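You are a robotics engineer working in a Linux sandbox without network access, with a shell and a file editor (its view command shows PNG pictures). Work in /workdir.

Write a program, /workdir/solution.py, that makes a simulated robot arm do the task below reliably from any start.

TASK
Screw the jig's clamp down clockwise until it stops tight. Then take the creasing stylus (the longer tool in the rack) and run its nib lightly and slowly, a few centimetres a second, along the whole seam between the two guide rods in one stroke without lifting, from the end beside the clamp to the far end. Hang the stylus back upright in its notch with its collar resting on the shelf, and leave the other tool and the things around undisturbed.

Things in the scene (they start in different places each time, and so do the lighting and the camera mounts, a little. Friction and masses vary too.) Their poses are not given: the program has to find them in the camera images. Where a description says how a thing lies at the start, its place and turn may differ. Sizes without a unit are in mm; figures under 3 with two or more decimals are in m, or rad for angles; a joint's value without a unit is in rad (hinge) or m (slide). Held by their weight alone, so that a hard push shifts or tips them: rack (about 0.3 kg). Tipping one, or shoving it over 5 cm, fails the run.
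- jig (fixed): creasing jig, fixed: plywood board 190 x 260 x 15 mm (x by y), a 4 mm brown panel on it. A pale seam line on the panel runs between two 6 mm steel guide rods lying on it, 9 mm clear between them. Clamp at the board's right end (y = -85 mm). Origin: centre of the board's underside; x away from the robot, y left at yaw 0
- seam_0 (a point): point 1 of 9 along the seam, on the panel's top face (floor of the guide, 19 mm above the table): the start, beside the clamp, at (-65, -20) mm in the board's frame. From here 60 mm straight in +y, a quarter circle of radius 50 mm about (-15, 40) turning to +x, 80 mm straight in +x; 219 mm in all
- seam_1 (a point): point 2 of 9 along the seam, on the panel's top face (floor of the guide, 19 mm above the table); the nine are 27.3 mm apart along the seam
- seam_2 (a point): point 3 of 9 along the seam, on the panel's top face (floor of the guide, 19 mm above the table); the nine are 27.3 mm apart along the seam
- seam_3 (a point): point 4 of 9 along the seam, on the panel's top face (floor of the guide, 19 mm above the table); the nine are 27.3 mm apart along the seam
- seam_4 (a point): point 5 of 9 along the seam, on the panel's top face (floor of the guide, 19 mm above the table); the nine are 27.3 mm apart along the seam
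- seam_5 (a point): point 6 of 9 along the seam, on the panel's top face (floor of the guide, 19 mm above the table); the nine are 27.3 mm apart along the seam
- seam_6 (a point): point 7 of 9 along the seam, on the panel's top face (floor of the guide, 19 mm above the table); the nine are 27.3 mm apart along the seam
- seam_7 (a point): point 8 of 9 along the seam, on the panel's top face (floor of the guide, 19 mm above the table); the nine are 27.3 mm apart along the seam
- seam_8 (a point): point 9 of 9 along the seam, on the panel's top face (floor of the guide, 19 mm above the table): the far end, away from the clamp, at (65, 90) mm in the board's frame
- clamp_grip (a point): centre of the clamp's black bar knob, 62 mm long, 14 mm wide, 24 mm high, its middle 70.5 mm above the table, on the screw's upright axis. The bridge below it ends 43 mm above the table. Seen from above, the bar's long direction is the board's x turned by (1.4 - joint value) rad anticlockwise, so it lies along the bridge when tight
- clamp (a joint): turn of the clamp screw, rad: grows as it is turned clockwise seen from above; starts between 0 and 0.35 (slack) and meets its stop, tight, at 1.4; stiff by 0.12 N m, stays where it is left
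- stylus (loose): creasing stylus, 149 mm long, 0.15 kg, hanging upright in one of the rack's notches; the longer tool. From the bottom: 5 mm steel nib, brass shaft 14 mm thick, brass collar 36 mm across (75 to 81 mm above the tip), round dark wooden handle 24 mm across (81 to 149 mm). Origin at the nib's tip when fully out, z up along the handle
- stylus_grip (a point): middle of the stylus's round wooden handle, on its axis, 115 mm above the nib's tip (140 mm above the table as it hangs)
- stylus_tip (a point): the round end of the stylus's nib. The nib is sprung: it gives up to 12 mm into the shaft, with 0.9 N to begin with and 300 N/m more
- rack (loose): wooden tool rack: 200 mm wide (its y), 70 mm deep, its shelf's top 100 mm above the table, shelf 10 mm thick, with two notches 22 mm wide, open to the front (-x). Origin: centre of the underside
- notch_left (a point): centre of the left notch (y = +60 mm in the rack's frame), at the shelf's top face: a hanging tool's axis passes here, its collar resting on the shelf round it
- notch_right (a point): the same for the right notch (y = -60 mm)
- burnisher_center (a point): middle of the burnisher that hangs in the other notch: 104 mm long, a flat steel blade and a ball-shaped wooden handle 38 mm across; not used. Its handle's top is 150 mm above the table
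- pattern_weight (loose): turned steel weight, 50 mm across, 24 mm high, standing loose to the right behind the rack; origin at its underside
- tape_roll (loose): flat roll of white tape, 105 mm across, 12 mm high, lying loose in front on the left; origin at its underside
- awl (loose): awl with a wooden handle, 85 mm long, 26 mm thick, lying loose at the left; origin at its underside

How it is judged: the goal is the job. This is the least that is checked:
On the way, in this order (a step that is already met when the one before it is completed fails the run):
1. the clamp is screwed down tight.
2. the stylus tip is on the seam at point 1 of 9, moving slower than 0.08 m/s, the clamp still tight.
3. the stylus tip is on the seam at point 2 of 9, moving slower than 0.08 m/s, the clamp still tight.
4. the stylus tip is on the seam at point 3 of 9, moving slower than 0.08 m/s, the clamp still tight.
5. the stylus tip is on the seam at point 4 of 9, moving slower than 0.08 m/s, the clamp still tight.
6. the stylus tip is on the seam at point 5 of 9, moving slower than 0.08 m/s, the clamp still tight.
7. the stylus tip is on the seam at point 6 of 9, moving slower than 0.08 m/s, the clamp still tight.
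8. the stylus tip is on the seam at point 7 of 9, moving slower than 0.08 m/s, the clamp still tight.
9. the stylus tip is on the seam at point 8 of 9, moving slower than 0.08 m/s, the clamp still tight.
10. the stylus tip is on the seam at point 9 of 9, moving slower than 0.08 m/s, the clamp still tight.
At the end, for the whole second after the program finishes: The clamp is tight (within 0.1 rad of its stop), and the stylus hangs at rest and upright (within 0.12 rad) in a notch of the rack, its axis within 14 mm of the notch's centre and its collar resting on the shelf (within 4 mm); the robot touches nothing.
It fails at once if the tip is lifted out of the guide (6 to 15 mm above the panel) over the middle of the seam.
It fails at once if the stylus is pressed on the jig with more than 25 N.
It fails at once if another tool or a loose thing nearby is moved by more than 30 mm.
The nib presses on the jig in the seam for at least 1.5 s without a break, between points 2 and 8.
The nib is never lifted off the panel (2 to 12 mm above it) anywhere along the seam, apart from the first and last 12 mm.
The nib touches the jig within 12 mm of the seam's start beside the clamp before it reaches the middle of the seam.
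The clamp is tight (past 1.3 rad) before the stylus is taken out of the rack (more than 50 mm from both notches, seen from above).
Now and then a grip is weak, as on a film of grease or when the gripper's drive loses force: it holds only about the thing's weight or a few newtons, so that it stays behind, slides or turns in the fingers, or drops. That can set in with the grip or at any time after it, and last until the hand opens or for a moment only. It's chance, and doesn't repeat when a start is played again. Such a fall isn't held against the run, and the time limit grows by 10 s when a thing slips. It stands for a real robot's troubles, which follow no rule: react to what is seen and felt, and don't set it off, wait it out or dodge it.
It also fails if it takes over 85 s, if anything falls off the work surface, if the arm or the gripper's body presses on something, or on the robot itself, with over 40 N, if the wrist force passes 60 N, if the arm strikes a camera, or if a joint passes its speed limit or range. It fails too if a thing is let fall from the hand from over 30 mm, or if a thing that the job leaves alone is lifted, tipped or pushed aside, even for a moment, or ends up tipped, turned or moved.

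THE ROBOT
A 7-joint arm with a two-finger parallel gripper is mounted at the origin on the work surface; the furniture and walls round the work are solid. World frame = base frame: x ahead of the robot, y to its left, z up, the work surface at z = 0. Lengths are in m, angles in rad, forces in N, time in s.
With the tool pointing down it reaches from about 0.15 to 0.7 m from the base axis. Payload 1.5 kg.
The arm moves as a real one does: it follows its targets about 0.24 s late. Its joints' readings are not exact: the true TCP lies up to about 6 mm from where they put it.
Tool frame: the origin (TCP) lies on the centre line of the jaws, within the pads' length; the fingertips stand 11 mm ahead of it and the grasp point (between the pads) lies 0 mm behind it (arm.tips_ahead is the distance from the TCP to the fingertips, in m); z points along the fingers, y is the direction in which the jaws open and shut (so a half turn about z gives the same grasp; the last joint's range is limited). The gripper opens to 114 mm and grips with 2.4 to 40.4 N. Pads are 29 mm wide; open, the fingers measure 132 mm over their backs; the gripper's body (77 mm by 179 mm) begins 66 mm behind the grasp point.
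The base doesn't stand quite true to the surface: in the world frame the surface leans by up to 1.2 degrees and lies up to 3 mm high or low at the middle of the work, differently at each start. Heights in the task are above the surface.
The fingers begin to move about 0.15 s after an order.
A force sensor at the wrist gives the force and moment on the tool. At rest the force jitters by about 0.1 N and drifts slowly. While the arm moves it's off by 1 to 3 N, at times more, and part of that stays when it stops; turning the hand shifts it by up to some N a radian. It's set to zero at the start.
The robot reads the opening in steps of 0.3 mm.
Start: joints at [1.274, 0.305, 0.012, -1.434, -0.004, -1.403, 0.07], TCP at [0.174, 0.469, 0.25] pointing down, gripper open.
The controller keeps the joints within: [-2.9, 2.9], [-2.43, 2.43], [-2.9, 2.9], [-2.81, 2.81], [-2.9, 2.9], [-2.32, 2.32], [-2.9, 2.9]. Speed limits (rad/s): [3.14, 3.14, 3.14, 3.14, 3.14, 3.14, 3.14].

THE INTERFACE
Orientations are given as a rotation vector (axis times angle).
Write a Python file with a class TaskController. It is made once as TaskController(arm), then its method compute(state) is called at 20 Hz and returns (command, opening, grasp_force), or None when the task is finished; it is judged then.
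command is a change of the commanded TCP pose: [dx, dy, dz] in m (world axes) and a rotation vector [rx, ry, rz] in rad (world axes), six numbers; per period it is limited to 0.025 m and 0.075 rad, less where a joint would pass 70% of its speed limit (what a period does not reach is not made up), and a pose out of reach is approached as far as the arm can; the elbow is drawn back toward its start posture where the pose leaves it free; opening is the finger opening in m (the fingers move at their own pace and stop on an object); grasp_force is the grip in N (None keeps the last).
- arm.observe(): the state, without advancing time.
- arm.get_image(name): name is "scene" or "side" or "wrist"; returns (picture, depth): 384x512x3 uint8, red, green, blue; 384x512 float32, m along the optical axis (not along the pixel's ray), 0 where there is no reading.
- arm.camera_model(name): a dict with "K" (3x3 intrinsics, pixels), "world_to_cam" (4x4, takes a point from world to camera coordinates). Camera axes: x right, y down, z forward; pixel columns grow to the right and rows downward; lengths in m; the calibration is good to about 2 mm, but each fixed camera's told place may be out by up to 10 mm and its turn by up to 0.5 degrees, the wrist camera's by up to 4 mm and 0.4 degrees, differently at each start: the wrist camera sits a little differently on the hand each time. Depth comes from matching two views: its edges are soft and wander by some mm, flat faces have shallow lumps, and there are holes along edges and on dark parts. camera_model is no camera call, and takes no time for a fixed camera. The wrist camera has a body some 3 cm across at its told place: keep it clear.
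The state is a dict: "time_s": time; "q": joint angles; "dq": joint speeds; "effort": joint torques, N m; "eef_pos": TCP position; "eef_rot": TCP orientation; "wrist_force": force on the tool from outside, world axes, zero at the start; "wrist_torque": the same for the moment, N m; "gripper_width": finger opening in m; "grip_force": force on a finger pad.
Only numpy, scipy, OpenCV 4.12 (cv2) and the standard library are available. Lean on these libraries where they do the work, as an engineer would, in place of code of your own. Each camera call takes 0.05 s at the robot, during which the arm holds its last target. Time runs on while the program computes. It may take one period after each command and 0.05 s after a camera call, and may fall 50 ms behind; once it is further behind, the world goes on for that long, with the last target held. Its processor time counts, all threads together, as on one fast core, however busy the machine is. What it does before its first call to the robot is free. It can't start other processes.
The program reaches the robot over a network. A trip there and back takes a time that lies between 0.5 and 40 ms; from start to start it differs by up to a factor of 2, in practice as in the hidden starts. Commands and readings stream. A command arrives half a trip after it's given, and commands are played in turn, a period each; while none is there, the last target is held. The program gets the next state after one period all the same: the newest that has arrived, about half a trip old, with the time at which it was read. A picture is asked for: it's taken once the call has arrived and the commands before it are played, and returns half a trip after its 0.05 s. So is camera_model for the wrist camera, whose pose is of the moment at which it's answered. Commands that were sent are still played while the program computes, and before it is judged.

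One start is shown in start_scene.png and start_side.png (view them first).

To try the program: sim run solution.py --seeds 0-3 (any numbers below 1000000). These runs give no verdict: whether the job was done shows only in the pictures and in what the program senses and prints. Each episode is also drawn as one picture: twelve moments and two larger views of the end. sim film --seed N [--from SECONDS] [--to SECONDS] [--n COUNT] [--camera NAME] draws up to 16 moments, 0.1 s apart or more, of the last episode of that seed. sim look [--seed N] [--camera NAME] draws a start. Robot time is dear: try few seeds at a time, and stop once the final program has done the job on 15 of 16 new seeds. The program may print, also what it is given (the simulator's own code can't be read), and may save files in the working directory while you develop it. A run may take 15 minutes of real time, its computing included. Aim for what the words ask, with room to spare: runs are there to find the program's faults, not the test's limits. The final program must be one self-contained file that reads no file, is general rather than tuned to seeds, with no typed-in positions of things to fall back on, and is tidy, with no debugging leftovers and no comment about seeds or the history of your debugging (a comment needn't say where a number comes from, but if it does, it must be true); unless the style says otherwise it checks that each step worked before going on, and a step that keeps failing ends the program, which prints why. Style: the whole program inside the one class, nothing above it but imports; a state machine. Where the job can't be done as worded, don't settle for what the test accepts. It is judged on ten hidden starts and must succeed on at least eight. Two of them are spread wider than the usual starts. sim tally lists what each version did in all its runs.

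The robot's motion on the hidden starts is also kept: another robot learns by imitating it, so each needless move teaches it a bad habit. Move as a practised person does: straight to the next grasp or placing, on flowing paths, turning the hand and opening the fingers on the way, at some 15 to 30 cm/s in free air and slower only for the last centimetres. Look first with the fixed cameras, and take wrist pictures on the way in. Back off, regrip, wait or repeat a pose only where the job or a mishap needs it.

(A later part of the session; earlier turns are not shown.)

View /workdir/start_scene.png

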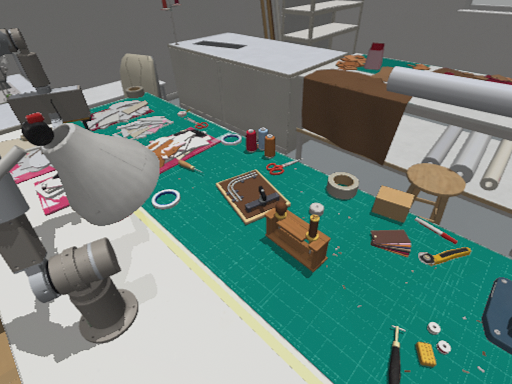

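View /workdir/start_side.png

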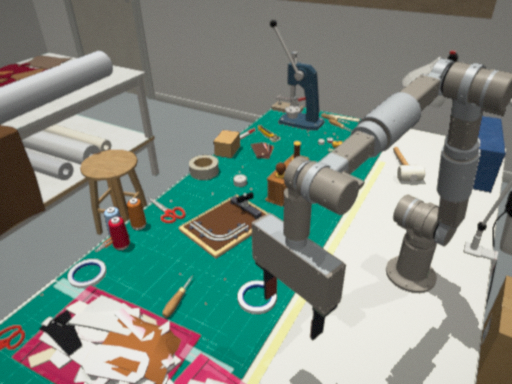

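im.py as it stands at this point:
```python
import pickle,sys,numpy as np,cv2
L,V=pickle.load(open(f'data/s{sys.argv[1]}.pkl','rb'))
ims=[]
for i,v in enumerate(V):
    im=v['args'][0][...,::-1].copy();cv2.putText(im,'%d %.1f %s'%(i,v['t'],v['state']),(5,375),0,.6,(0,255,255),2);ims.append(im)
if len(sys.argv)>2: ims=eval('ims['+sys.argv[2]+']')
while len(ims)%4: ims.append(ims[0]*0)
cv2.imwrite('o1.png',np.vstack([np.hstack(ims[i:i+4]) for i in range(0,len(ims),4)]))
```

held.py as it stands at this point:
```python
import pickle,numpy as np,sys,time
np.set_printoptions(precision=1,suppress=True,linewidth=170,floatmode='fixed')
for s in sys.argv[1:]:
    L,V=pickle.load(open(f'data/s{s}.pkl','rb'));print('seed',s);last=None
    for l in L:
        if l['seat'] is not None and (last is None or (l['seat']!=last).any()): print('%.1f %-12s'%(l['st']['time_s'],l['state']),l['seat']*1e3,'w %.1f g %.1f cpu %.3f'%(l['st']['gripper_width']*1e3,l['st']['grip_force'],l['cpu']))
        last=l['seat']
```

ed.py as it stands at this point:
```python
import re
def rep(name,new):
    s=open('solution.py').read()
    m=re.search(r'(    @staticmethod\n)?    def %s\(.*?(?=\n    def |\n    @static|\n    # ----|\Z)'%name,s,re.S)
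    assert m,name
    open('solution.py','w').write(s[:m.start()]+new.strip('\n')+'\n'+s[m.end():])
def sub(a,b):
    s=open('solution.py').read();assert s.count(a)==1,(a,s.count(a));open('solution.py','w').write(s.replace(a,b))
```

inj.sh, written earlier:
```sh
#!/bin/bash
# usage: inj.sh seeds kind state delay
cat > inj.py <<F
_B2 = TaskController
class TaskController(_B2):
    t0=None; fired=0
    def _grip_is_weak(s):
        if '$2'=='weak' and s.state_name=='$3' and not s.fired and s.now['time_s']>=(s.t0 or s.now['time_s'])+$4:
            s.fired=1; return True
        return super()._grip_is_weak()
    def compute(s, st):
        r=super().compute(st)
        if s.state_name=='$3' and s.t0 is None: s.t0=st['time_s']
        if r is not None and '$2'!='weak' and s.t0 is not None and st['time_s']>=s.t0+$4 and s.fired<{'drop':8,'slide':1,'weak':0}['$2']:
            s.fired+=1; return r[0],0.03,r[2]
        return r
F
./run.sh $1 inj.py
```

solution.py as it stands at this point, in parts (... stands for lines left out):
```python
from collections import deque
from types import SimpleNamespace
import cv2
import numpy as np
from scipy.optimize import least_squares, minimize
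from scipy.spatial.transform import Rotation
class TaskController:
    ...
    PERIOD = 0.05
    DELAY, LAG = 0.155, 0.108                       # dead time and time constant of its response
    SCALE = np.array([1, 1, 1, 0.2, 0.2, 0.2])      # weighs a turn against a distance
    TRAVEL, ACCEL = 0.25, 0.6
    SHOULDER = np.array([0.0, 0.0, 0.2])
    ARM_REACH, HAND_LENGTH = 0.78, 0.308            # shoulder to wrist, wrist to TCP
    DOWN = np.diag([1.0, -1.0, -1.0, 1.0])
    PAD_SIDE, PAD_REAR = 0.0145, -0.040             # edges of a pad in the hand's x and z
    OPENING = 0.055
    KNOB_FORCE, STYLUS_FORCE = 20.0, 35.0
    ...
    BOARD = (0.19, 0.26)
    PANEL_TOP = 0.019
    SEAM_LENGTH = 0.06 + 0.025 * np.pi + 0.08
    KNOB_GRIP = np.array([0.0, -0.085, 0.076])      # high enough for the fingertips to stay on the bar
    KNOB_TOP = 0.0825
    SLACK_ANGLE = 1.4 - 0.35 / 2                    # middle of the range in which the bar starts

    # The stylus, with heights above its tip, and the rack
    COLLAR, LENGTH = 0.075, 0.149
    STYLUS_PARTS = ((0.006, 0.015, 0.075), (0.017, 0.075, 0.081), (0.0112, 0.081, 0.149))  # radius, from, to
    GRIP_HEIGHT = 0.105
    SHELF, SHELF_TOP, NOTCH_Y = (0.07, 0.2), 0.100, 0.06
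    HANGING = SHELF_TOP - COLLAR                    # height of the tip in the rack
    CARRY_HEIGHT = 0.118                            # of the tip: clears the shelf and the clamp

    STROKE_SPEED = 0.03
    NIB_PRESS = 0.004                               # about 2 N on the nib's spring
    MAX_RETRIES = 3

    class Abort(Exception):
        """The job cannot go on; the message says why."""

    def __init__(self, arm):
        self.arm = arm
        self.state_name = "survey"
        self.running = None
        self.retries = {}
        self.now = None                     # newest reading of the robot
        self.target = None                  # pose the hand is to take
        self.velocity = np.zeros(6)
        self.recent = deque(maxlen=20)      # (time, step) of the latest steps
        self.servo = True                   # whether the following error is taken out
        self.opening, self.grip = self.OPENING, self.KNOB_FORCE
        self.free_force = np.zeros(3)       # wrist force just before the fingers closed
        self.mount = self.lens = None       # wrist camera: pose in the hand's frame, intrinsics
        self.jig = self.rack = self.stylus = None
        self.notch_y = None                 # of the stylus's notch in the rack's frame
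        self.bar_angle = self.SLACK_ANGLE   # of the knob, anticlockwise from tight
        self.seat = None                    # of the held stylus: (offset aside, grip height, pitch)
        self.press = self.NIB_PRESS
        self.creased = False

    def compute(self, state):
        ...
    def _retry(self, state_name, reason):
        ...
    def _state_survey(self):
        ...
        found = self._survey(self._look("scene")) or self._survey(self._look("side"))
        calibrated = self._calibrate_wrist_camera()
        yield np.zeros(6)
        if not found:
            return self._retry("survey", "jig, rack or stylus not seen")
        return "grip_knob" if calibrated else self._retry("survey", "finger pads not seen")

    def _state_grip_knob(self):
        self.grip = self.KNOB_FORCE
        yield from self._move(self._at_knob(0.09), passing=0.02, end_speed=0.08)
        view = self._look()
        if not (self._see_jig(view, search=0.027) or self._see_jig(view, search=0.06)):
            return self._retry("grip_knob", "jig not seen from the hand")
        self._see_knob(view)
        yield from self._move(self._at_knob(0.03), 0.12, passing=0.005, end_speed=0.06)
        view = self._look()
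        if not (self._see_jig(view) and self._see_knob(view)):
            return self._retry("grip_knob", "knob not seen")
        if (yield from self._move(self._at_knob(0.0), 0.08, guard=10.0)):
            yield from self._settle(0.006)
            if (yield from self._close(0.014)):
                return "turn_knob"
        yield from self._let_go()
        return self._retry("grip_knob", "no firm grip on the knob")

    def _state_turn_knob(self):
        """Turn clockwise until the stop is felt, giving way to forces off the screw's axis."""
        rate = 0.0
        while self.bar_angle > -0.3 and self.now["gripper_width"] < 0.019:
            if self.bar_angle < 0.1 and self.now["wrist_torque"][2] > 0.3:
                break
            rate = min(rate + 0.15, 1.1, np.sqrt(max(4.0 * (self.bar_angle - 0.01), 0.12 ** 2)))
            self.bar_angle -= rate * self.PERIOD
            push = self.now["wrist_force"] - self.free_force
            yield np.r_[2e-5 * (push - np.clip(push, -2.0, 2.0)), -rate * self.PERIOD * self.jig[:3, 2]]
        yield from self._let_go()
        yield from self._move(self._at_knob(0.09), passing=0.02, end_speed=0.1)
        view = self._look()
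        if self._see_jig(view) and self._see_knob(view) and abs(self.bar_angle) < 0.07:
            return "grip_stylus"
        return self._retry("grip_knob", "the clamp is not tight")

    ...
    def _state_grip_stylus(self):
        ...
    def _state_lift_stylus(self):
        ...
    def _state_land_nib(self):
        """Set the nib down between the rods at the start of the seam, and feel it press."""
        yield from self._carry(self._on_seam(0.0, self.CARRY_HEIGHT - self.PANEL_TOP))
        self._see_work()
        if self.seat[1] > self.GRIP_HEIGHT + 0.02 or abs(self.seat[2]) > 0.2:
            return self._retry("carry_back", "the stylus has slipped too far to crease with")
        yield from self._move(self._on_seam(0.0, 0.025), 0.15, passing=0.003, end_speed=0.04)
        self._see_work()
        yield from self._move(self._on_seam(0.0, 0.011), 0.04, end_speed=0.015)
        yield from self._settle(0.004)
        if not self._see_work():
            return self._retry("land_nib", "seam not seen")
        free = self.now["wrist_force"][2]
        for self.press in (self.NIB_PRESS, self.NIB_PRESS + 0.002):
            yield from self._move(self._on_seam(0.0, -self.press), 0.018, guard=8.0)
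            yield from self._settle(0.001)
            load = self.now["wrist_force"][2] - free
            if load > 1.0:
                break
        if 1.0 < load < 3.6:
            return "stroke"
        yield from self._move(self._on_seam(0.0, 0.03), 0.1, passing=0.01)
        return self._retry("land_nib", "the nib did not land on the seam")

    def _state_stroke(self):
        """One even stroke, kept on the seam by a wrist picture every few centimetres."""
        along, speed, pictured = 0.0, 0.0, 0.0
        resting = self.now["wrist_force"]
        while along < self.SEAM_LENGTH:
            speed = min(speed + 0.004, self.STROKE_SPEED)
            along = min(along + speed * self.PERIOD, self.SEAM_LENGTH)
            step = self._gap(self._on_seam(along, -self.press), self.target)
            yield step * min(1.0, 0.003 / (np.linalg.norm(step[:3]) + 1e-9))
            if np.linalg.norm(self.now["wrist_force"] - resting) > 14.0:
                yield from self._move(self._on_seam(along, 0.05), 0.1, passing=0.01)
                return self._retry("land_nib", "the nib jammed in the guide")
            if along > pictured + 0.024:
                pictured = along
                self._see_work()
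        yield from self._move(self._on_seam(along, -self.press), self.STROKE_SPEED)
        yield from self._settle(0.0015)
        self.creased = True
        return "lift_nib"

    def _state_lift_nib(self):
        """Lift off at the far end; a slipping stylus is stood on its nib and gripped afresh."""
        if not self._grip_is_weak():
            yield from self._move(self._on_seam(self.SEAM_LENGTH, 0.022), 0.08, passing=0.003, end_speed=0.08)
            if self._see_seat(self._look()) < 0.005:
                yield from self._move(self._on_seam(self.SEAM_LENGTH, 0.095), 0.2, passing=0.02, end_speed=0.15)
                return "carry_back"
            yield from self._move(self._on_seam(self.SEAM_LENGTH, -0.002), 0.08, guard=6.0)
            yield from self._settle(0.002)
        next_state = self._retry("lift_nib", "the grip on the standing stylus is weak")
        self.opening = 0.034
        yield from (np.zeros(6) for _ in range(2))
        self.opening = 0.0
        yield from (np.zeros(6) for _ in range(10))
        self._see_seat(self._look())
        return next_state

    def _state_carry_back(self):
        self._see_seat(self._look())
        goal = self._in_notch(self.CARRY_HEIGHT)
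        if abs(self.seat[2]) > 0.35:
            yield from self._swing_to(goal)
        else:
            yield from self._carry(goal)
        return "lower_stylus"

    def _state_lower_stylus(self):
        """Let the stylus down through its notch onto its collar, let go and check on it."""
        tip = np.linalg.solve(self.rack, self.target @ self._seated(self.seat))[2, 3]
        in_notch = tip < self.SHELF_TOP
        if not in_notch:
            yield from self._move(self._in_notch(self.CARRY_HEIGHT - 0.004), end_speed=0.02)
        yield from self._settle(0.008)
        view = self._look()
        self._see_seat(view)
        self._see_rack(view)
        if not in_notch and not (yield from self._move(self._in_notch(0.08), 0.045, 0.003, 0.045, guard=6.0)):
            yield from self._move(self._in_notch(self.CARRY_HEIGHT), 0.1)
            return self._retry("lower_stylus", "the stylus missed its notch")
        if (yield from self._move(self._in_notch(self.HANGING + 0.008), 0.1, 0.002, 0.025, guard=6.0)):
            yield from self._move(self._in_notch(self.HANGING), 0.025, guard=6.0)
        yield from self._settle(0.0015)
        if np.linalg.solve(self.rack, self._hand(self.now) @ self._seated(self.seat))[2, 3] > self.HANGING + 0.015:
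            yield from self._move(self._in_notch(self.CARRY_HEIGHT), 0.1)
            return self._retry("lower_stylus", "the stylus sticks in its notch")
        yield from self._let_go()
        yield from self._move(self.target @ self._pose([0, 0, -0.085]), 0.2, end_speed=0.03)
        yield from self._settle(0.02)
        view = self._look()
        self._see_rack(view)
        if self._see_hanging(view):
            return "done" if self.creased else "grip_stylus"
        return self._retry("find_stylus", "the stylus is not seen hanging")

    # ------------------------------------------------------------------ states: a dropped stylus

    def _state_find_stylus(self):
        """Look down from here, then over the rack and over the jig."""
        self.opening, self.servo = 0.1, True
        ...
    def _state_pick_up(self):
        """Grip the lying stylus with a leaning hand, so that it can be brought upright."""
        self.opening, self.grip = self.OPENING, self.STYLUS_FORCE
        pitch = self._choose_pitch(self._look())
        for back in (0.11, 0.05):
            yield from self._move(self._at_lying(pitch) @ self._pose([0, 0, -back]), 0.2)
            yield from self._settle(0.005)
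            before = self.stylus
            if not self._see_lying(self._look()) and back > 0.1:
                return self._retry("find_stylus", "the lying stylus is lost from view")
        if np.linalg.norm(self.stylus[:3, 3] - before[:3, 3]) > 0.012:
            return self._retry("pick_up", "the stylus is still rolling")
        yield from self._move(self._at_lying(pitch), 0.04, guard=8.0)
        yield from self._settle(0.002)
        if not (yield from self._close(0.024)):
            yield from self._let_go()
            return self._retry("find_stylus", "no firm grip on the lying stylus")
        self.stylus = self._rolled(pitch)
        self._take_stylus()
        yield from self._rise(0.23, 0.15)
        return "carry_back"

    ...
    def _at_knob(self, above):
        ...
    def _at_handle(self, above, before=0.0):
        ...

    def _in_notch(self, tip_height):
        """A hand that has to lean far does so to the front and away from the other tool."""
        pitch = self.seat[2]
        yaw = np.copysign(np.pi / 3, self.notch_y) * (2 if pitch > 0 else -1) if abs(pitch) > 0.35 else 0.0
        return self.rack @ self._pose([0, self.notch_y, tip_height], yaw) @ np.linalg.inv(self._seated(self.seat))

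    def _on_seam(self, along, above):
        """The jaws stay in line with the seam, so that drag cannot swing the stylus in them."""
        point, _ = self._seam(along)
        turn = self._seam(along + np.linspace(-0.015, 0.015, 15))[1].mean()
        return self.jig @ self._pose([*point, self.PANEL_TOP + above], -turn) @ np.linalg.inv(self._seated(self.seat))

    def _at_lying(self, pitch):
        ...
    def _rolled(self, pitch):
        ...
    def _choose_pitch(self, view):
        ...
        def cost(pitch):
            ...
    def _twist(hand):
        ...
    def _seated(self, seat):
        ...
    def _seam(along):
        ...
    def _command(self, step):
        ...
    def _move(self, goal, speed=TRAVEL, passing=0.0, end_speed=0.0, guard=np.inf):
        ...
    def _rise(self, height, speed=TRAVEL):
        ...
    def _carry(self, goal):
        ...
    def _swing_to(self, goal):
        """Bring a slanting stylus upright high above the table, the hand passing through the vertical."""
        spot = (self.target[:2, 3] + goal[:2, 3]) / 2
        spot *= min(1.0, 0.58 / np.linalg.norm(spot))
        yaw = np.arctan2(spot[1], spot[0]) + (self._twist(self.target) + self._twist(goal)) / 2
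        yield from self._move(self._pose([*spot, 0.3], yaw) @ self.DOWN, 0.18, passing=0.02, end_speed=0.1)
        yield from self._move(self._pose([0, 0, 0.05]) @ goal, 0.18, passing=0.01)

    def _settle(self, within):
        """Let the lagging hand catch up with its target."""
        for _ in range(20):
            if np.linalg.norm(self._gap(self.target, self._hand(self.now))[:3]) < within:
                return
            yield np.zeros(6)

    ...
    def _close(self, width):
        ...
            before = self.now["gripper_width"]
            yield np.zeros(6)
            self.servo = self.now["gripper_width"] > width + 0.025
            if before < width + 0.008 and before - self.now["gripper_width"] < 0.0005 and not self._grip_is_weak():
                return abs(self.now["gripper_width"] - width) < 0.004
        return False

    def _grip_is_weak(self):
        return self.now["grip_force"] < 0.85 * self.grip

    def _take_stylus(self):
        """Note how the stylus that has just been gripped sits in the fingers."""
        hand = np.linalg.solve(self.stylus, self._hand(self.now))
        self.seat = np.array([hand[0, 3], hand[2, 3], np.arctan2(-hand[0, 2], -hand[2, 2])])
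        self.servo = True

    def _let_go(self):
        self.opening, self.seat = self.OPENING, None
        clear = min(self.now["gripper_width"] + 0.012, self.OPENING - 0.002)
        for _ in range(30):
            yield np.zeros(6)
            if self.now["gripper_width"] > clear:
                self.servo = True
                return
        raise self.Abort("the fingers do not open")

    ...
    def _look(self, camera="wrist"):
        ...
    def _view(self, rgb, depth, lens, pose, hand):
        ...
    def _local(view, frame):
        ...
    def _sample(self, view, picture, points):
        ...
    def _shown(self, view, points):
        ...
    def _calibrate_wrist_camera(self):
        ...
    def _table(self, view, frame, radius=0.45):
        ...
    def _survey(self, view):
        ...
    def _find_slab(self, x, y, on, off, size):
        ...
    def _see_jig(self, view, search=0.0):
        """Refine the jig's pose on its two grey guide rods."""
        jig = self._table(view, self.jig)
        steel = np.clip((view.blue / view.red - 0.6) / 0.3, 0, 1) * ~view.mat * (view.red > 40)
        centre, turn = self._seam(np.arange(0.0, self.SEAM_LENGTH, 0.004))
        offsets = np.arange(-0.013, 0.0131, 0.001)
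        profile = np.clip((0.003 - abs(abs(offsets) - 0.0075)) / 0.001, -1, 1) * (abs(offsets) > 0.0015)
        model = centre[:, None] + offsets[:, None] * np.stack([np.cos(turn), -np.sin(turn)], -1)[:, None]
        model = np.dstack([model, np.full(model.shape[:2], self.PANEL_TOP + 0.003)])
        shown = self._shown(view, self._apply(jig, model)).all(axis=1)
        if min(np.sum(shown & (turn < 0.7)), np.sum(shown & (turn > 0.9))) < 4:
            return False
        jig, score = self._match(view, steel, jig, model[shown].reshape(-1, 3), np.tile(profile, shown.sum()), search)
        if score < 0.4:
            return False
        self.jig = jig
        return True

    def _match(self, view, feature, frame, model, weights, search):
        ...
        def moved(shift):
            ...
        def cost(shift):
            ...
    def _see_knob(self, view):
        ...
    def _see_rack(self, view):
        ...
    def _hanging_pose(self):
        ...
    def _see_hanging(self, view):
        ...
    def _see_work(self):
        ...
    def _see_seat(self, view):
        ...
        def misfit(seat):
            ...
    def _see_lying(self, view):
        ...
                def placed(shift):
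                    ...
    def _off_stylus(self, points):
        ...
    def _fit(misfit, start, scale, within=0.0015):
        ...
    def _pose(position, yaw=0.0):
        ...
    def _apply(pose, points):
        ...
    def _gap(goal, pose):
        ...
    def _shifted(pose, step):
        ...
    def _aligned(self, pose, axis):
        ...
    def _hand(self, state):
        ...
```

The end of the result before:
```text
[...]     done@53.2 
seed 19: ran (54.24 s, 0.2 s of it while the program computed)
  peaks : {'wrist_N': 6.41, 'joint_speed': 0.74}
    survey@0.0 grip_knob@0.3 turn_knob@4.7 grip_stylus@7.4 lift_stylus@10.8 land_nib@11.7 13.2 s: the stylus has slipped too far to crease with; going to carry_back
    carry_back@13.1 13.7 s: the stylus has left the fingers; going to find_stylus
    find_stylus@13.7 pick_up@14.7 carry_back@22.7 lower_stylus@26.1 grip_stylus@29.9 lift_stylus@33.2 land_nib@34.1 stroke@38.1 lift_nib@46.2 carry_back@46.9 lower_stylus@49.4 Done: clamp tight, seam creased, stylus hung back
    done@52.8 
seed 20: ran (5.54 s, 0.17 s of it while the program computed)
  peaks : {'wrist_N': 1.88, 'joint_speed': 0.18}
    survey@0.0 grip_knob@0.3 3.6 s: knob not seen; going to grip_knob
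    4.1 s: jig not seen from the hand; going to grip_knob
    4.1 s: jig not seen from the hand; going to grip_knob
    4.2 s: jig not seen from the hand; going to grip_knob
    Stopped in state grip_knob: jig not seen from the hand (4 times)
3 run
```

```bash
cd /workdir; python im.py 20; cp o1.png o2.png; python im.py 18 9:21; cp o1.png o3.png;  python im.py 19 9:21; ls -t pics | head -4; python held.py 18 19 | grep -e carry -e lower -e pick
```

View /workdir/o2.png

View /workdir/o3.png

View /workdir/o1.png

```text
film_31_20.png
film_31_19.png
film_31_18.png
film_28_17.png
19.3 pick_up      [   5.5  109.7 1449.8] w 23.3 g 35.0 cpu 0.000
20.5 carry_back   [   5.4  109.9 1452.2] w 23.3 g 35.0 cpu 0.018
24.9 lower_stylus [   5.3  109.9 1453.8] w 23.3 g 35.0 cpu 0.026
47.3 carry_back   [  0.4 104.4   2.8] w 23.3 g 35.0 cpu 0.020
50.2 lower_stylus [  0.4 104.3   0.5] w 23.3 g 35.0 cpu 0.027
13.1 carry_back   [ 12.2 115.4 322.6] w 29.8 g 0.0 cpu 0.115
21.5 pick_up      [  -3.9  111.7 -947.6] w 23.3 g 35.0 cpu 0.000
22.7 carry_back   [  -3.7  111.7 -946.5] w 23.3 g 35.0 cpu 0.030
26.9 lower_stylus [  -3.5  111.8 -946.7] w 23.3 g 35.0 cpu 0.019
46.9 carry_back   [ -1.0 103.2 -46.9] w 23.3 g 34.9 cpu 0.016
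49.8 lower_stylus [ -0.9 103.1 -46.5] w 23.3 g 34.9 cpu 0.021
```

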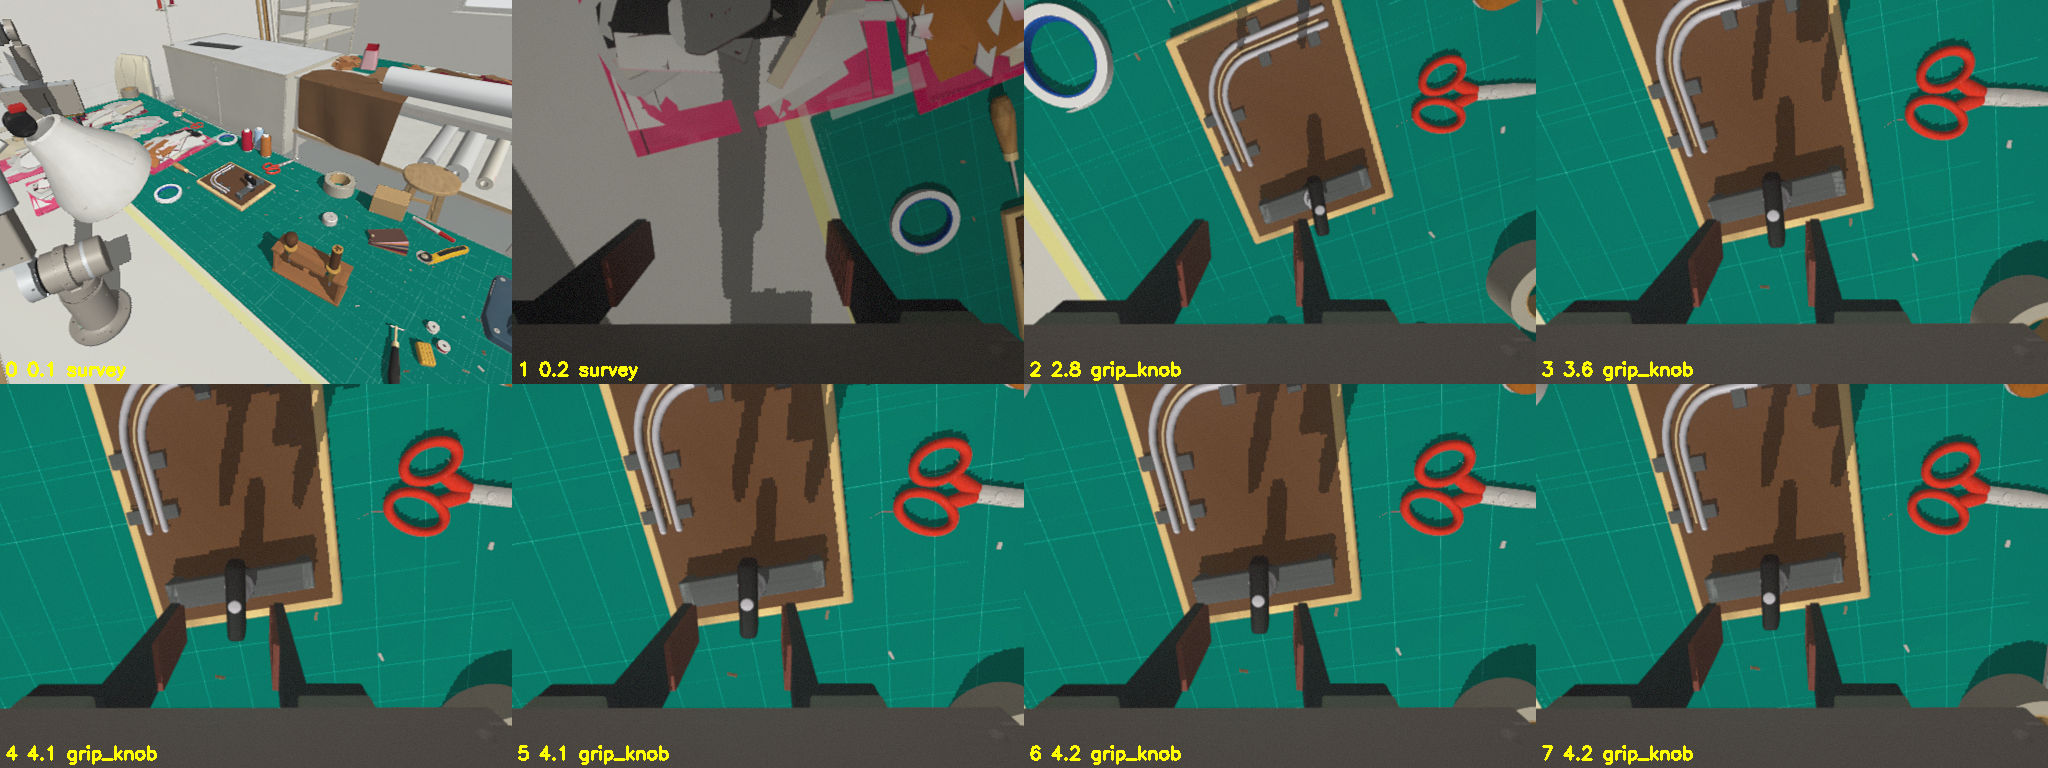

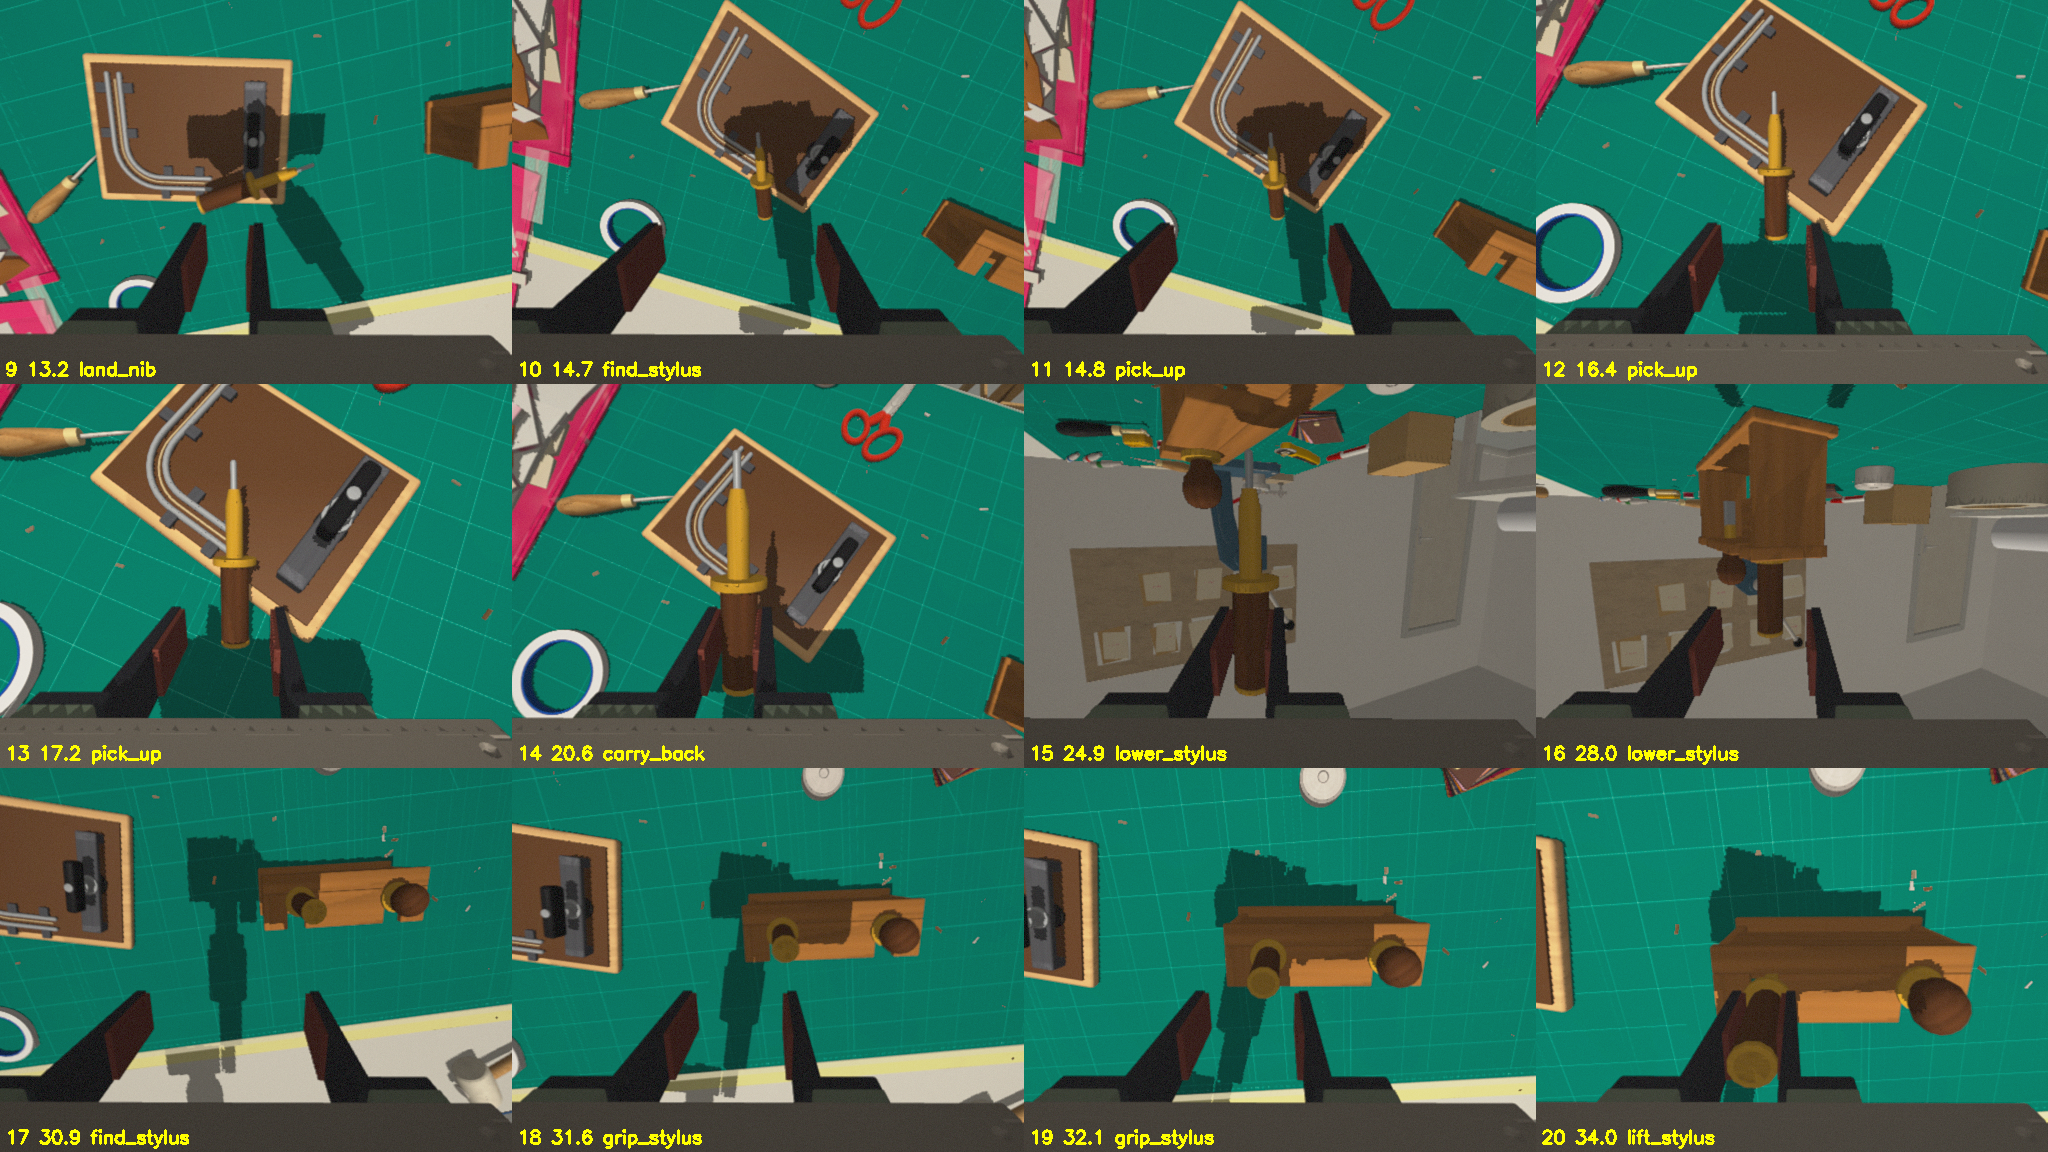

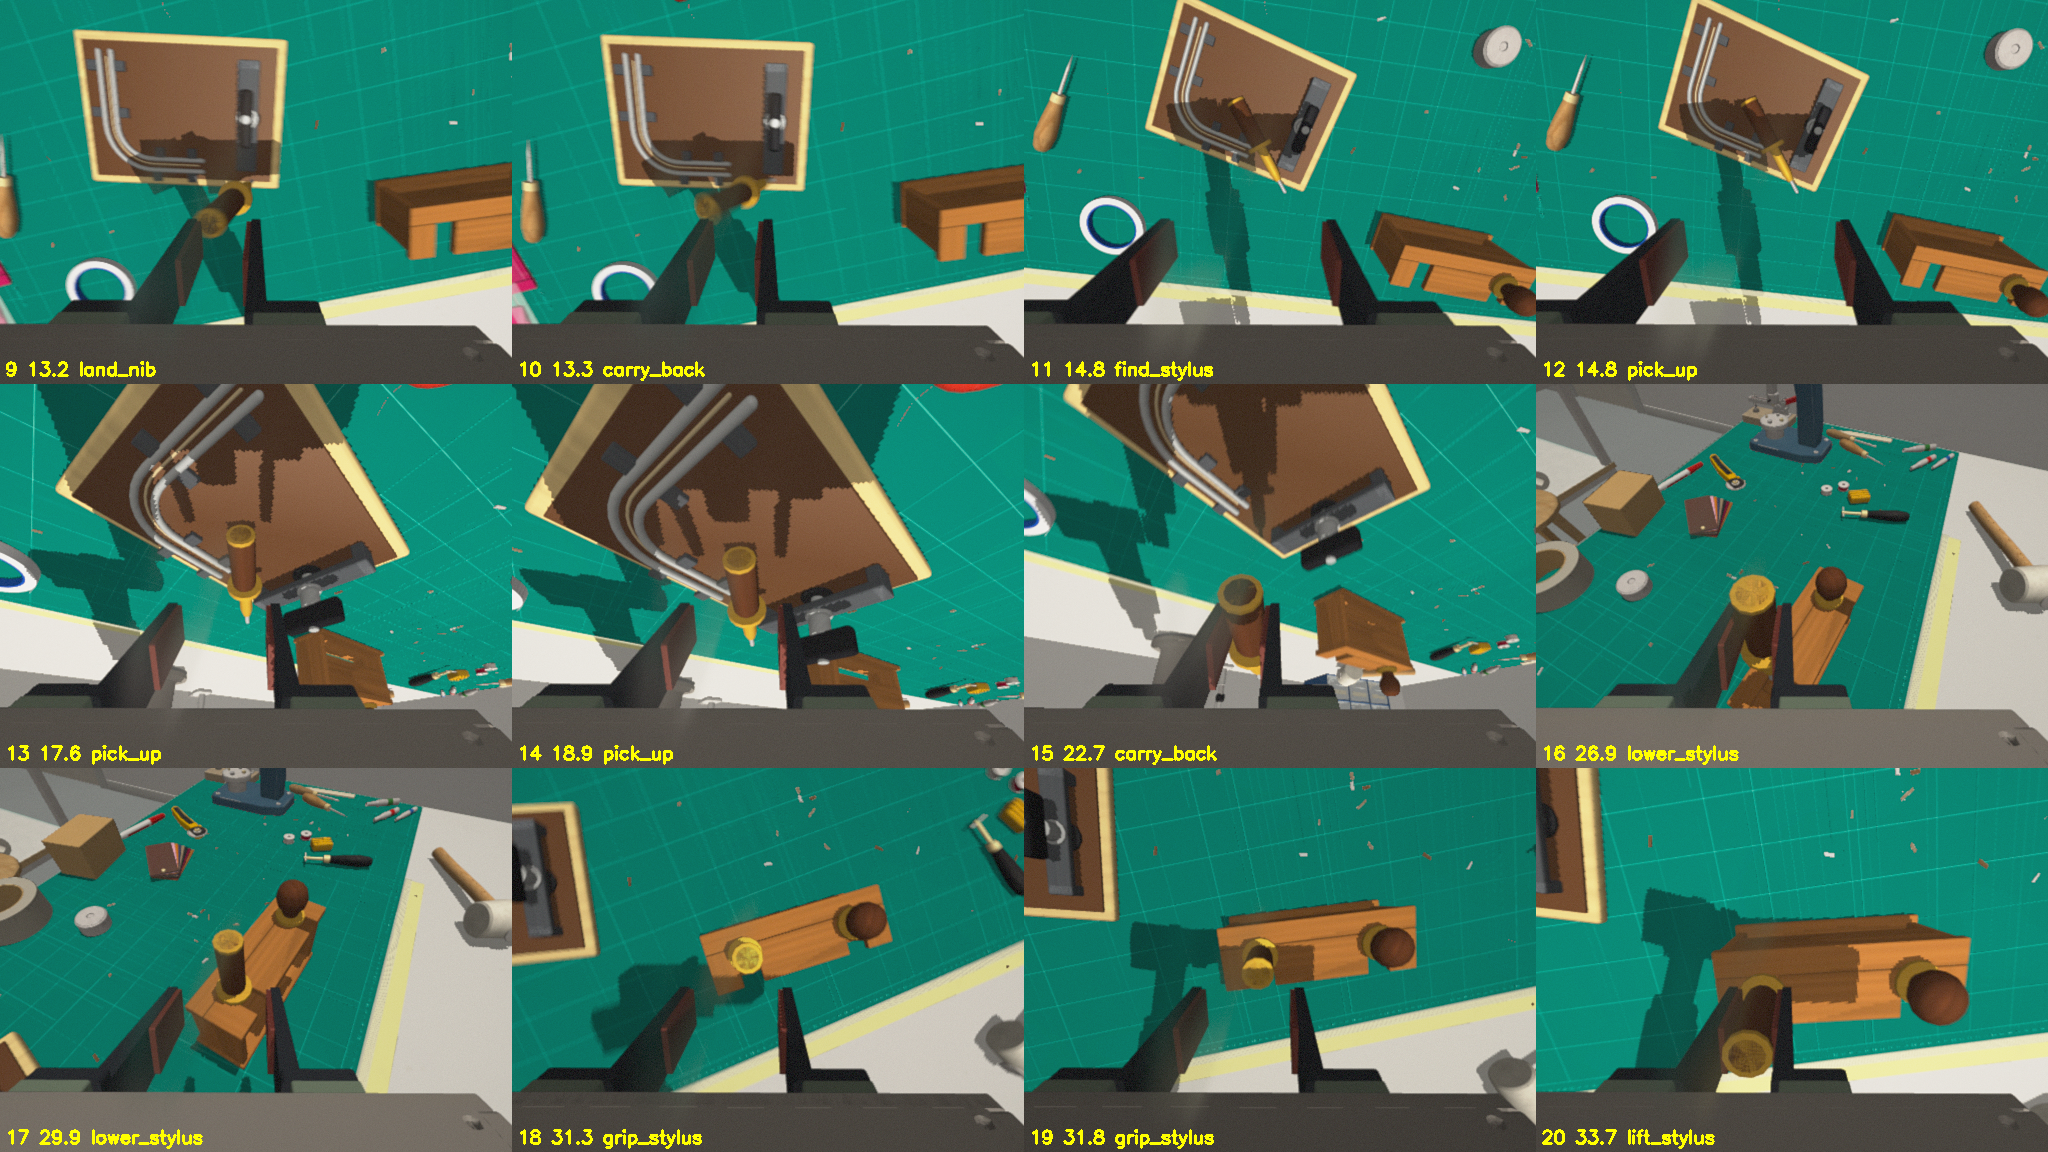

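```bash
cd /workdir; cat > e.py <<'E'
from ed import *
sub("if min(np.sum(shown & (turn < 0.7)), np.sum(shown & (turn > 0.9))) < 4:","if shown.sum() < 12 or np.ptp(turn[shown]) < 0.5:       # a straight piece alone cannot fix the pose")
rep('_state_grip_knob','''
    def _state_grip_knob(self):
        self.grip = self.KNOB_FORCE
        yield from self._move(self._at_knob(0.09), passing=0.02, end_speed=0.08)
        view = self._look()
        if not (self._see_jig(view, search=0.027) and self._see_knob(view)):
            return self._retry("seek_jig", "jig not seen from the hand")
        yield from self._move(self._at_knob(0.03), 0.12, passing=0.005, end_speed=0.06)
        view = self._look()
        self._see_jig(view)
        self._see_knob(view)
        if (yield from self._move(self._at_knob(0.0), 0.08, guard=10.0)):
            yield from self._settle(0.006)
            if (yield from self._close(0.014)):
                return "turn_knob"
        yield from self._let_go()
        return self._retry("grip_knob", "no firm grip on the knob")

    def _state_seek_jig(self):
        """Take a wider view of the jig, with the hand at rest."""
        yield from self._move(self._at_knob(0.16))
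        yield from self._settle(0.004)
        view = self._look()
        if self._see_jig(view, search=0.06) and self._see_knob(view):
            return "grip_knob"
        return self._retry("seek_jig", "jig not seen from the hand")
''')
sub('''        if self._see_jig(view) and self._see_knob(view) and abs(self.bar_angle) < 0.07:''','''        self._see_jig(view)
        if self._see_knob(view) and abs(self.bar_angle) < 0.07:''')
sub('''        free = self.now["wrist_force"][2]
        for self.press in (self.NIB_PRESS, self.NIB_PRESS + 0.002):
            yield from self._move(self._on_seam(0.0, -self.press), 0.018, guard=8.0)
            yield from self._settle(0.001)
            load = self.now["wrist_force"][2] - free
            if load > 1.0:
                break
        if 1.0 < load < 3.6:
            return "stroke"
''','''        self.free_force = self.now["wrist_force"]
        for press in (self.NIB_PRESS, self.NIB_PRESS + 0.002):
            yield from self._move(self._on_seam(0.0, -press), 0.018, guard=8.0)
            yield from self._settle(0.001)
            if 1.0 < self._load()[2] < 3.6:
                self.press = press
                return "stroke"
            if self._load()[2] > 3.6:
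                break
''')
sub('''push = self.now["wrist_force"] - self.free_force''','push = self._load()')
sub('# wrist force just before the fingers closed','# wrist force just before the present contact')
sub('''    def _grip_is_weak(self):''','''    def _load(self):
        return self.now["wrist_force"] - self.free_force

    def _grip_is_weak(self):''')
rep('_state_stroke','''
    def _state_stroke(self):
        """One even stroke, kept on the seam by a wrist picture every few centimetres."""
        along = speed = pictured = 0.0
        weak_periods = 0
        while along < self.SEAM_LENGTH:
            speed = min(speed + 0.004, self.STROKE_SPEED)
            along = min(along + speed * self.PERIOD, self.SEAM_LENGTH)
            step = self._gap(self._on_seam(along, -self.press), self.target)
            yield step * min(1.0, 0.003 / (np.linalg.norm(step[:3]) + 1e-9))
            if np.linalg.norm(self._load()) > 15.0:
                yield from self._move(self._on_seam(along, 0.05), 0.1, passing=0.01)
                return self._retry("land_nib", "the nib jammed in the guide")
            if self._load()[2] < 0.7:
                self.press = min(self.press + 0.0002, self.NIB_PRESS + 0.003)
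            weak_periods = weak_periods + 1 if self._grip_is_weak() else 0
            if weak_periods == 4:
                yield from self._regrip_standing()
                speed = 0.0
            elif along > pictured + 0.024:
                pictured = along
                self._see_work()
        yield from self._move(self._on_seam(along, -self.press), self.STROKE_SPEED)
        yield from self._settle(0.0015)
        self.creased = True
        return "lift_nib"
''')
rep('_state_lift_nib','''
    def _state_lift_nib(self):
        """Lift off at the far end; a slipping stylus is stood on its nib and gripped afresh."""
        end = self.SEAM_LENGTH
        for _ in range(2):
            if not self._grip_is_weak():
                yield from self._move(self._on_seam(end, 0.022), 0.08, passing=0.003, end_speed=0.08)
                if self._see_seat(self._look()) < 0.005 and not self._grip_is_weak():
                    break
                yield from self._settle(0.004)
                self._see_seat(self._look())
                yield from self._move(self._on_seam(end, -0.002), 0.06, guard=6.0)
            yield from self._regrip_standing()
        yield from self._move(self._on_seam(end, 0.095), 0.2, passing=0.02, end_speed=0.15)
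        return "carry_back"
''')
sub('''    def _let_go(self):''','''    def _regrip_standing(self):
        """Open and shut the fingers at once, too briefly for the stylus to topple off its nib."""
        print(f"{self.now['time_s']:.1f} s: weak grip; gripping the standing stylus afresh")
        yield from self._settle(0.002)
        self.opening = self.now["gripper_width"] + 0.011
        yield from np.zeros((2, 6))
        self.opening = 0.0
        yield from np.zeros((9, 6))
        self._see_seat(self._look())

    def _let_go(self):''')
rep('_state_carry_back','''
    def _state_carry_back(self):
        goal = self._in_notch(self.RETURN_HEIGHT)
        yield from self._swing_to(goal) if abs(self.seat[2]) > self.SLANTING else self._carry(goal)
        return "lower_stylus"
''')
sub("if abs(pitch) > 0.35 else","if abs(pitch) > self.SLANTING else")
sub('''clears the shelf and the clamp
''','''clears the shelf and the clamp
    RETURN_HEIGHT = 0.132                           # the same with room for a stylus that has slid down
    SLANTING = 0.35                                 # pitch in the fingers from which the hand needs room to lean
''')
rep('_state_lower_stylus','''
    def _state_lower_stylus(self):
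        """Let the stylus down through its notch onto its collar, let go and check on it."""
        outside = self._tip_height(self.target) > self.SHELF_TOP
        if outside:
            yield from self._move(self._in_notch(self.RETURN_HEIGHT - 0.006), end_speed=0.04)
        yield from self._settle(0.012)
        view = self._look()
        self._see_seat(view)
        self._see_rack(view)
        descent = [(0.107, 0.08, 0.045), (0.08, 0.045, 0.045)] if outside else []
        descent += [(self.HANGING + 0.006, 0.1, 0.025), (self.HANGING - 0.002, 0.025, 0.0)]
        for height, speed, end_speed in descent:
            if not (yield from self._move(self._in_notch(height), speed, 0.002, end_speed, guard=6.0)):
                break
        yield from self._settle(0.0015)
        if self._tip_height(self._hand(self.now)) > self.HANGING + 0.015:
            yield from self._move(self._in_notch(self.RETURN_HEIGHT), 0.1)
            return self._retry("lower_stylus", "the stylus does not go into its notch")
        yield from self._let_go()
        yield from self._move(self.target @ self._pose([0, 0, -0.085]), 0.2, end_speed=0.03)
        yield from self._settle(0.02)
        view = self._look()
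        self._see_rack(view)
        if self._see_hanging(view):
            return "done" if self.creased else "grip_stylus"
        return self._retry("find_stylus", "the stylus is not seen hanging")
''')
sub('''    def _on_seam(self''','''    def _tip_height(self, hand):
        return np.linalg.solve(self.rack, hand @ self._seated(self.seat))[2, 3]

    def _on_seam(self''')
sub('''        yield from self._rise(0.23, 0.15)
''','''        yield from self._rise(0.23, 0.15)
        self._see_seat(self._look())
''')
sub('''            if np.linalg.norm(self._gap(self.target, self._hand(self.now))[:3]) < within:''','''            gap = self._gap(self.target, self._hand(self.now))
            if max(np.linalg.norm(gap[:3]), 0.1 * np.linalg.norm(gap[3:])) < within:''')
sub('''        pitch = self._choose_pitch(self._look())
        for back''','''        pitch = self._choose_pitch(self._look())
        for back''')
sub("self._pose([0, 0, 0.05]) @ goal","self._pose([0, 0, 0.035]) @ goal")
E
python e.py; ./inj.sh 20-21 weak stroke 3.0 >/dev/null 2>&1 </dev/null & wait; cat last.txt | grep -v drawn
```

```text
seed 20: ran (39.15 s, 0.28 s of it while the program computed)
  peaks (forces smoothed over 0.04 s; joint_speed as a share of its limit): {'wrist_N': 7.49, 'joint_speed': 0.35}
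  printed:
    LOG 83263577
    survey@0.0 grip_knob@0.3 turn_knob@4.9 grip_stylus@7.7 lift_stylus@12.1 12.2 s: the grip on the stylus gives way; going to lower_stylus
    lower_stylus@12.2 grip_stylus@14.6 lift_stylus@16.6 land_nib@17.5 stroke@22.3 lift_nib@30.4 carry_back@31.1 lower_stylus@34.2 Done: clamp tight, seam creased, stylus hung back
    done@37.8 
seed 21: ran (33.49 s, 0.33 s of it while the program computed)
  peaks (forces smoothed over 0.04 s; joint_speed as a share of its limit): {'wrist_N': 11.36, 'joint_speed': 0.37}
  printed:
    LOG 22709540
    survey@0.0 grip_knob@0.3 turn_knob@5.2 grip_stylus@8.0 lift_stylus@11.6 land_nib@12.5 stroke@16.7 lift_nib@24.8 carry_back@25.5 lower_stylus@27.9 Done: clamp tight, seam creased, stylus hung back
    done@32.1 
2 run
```

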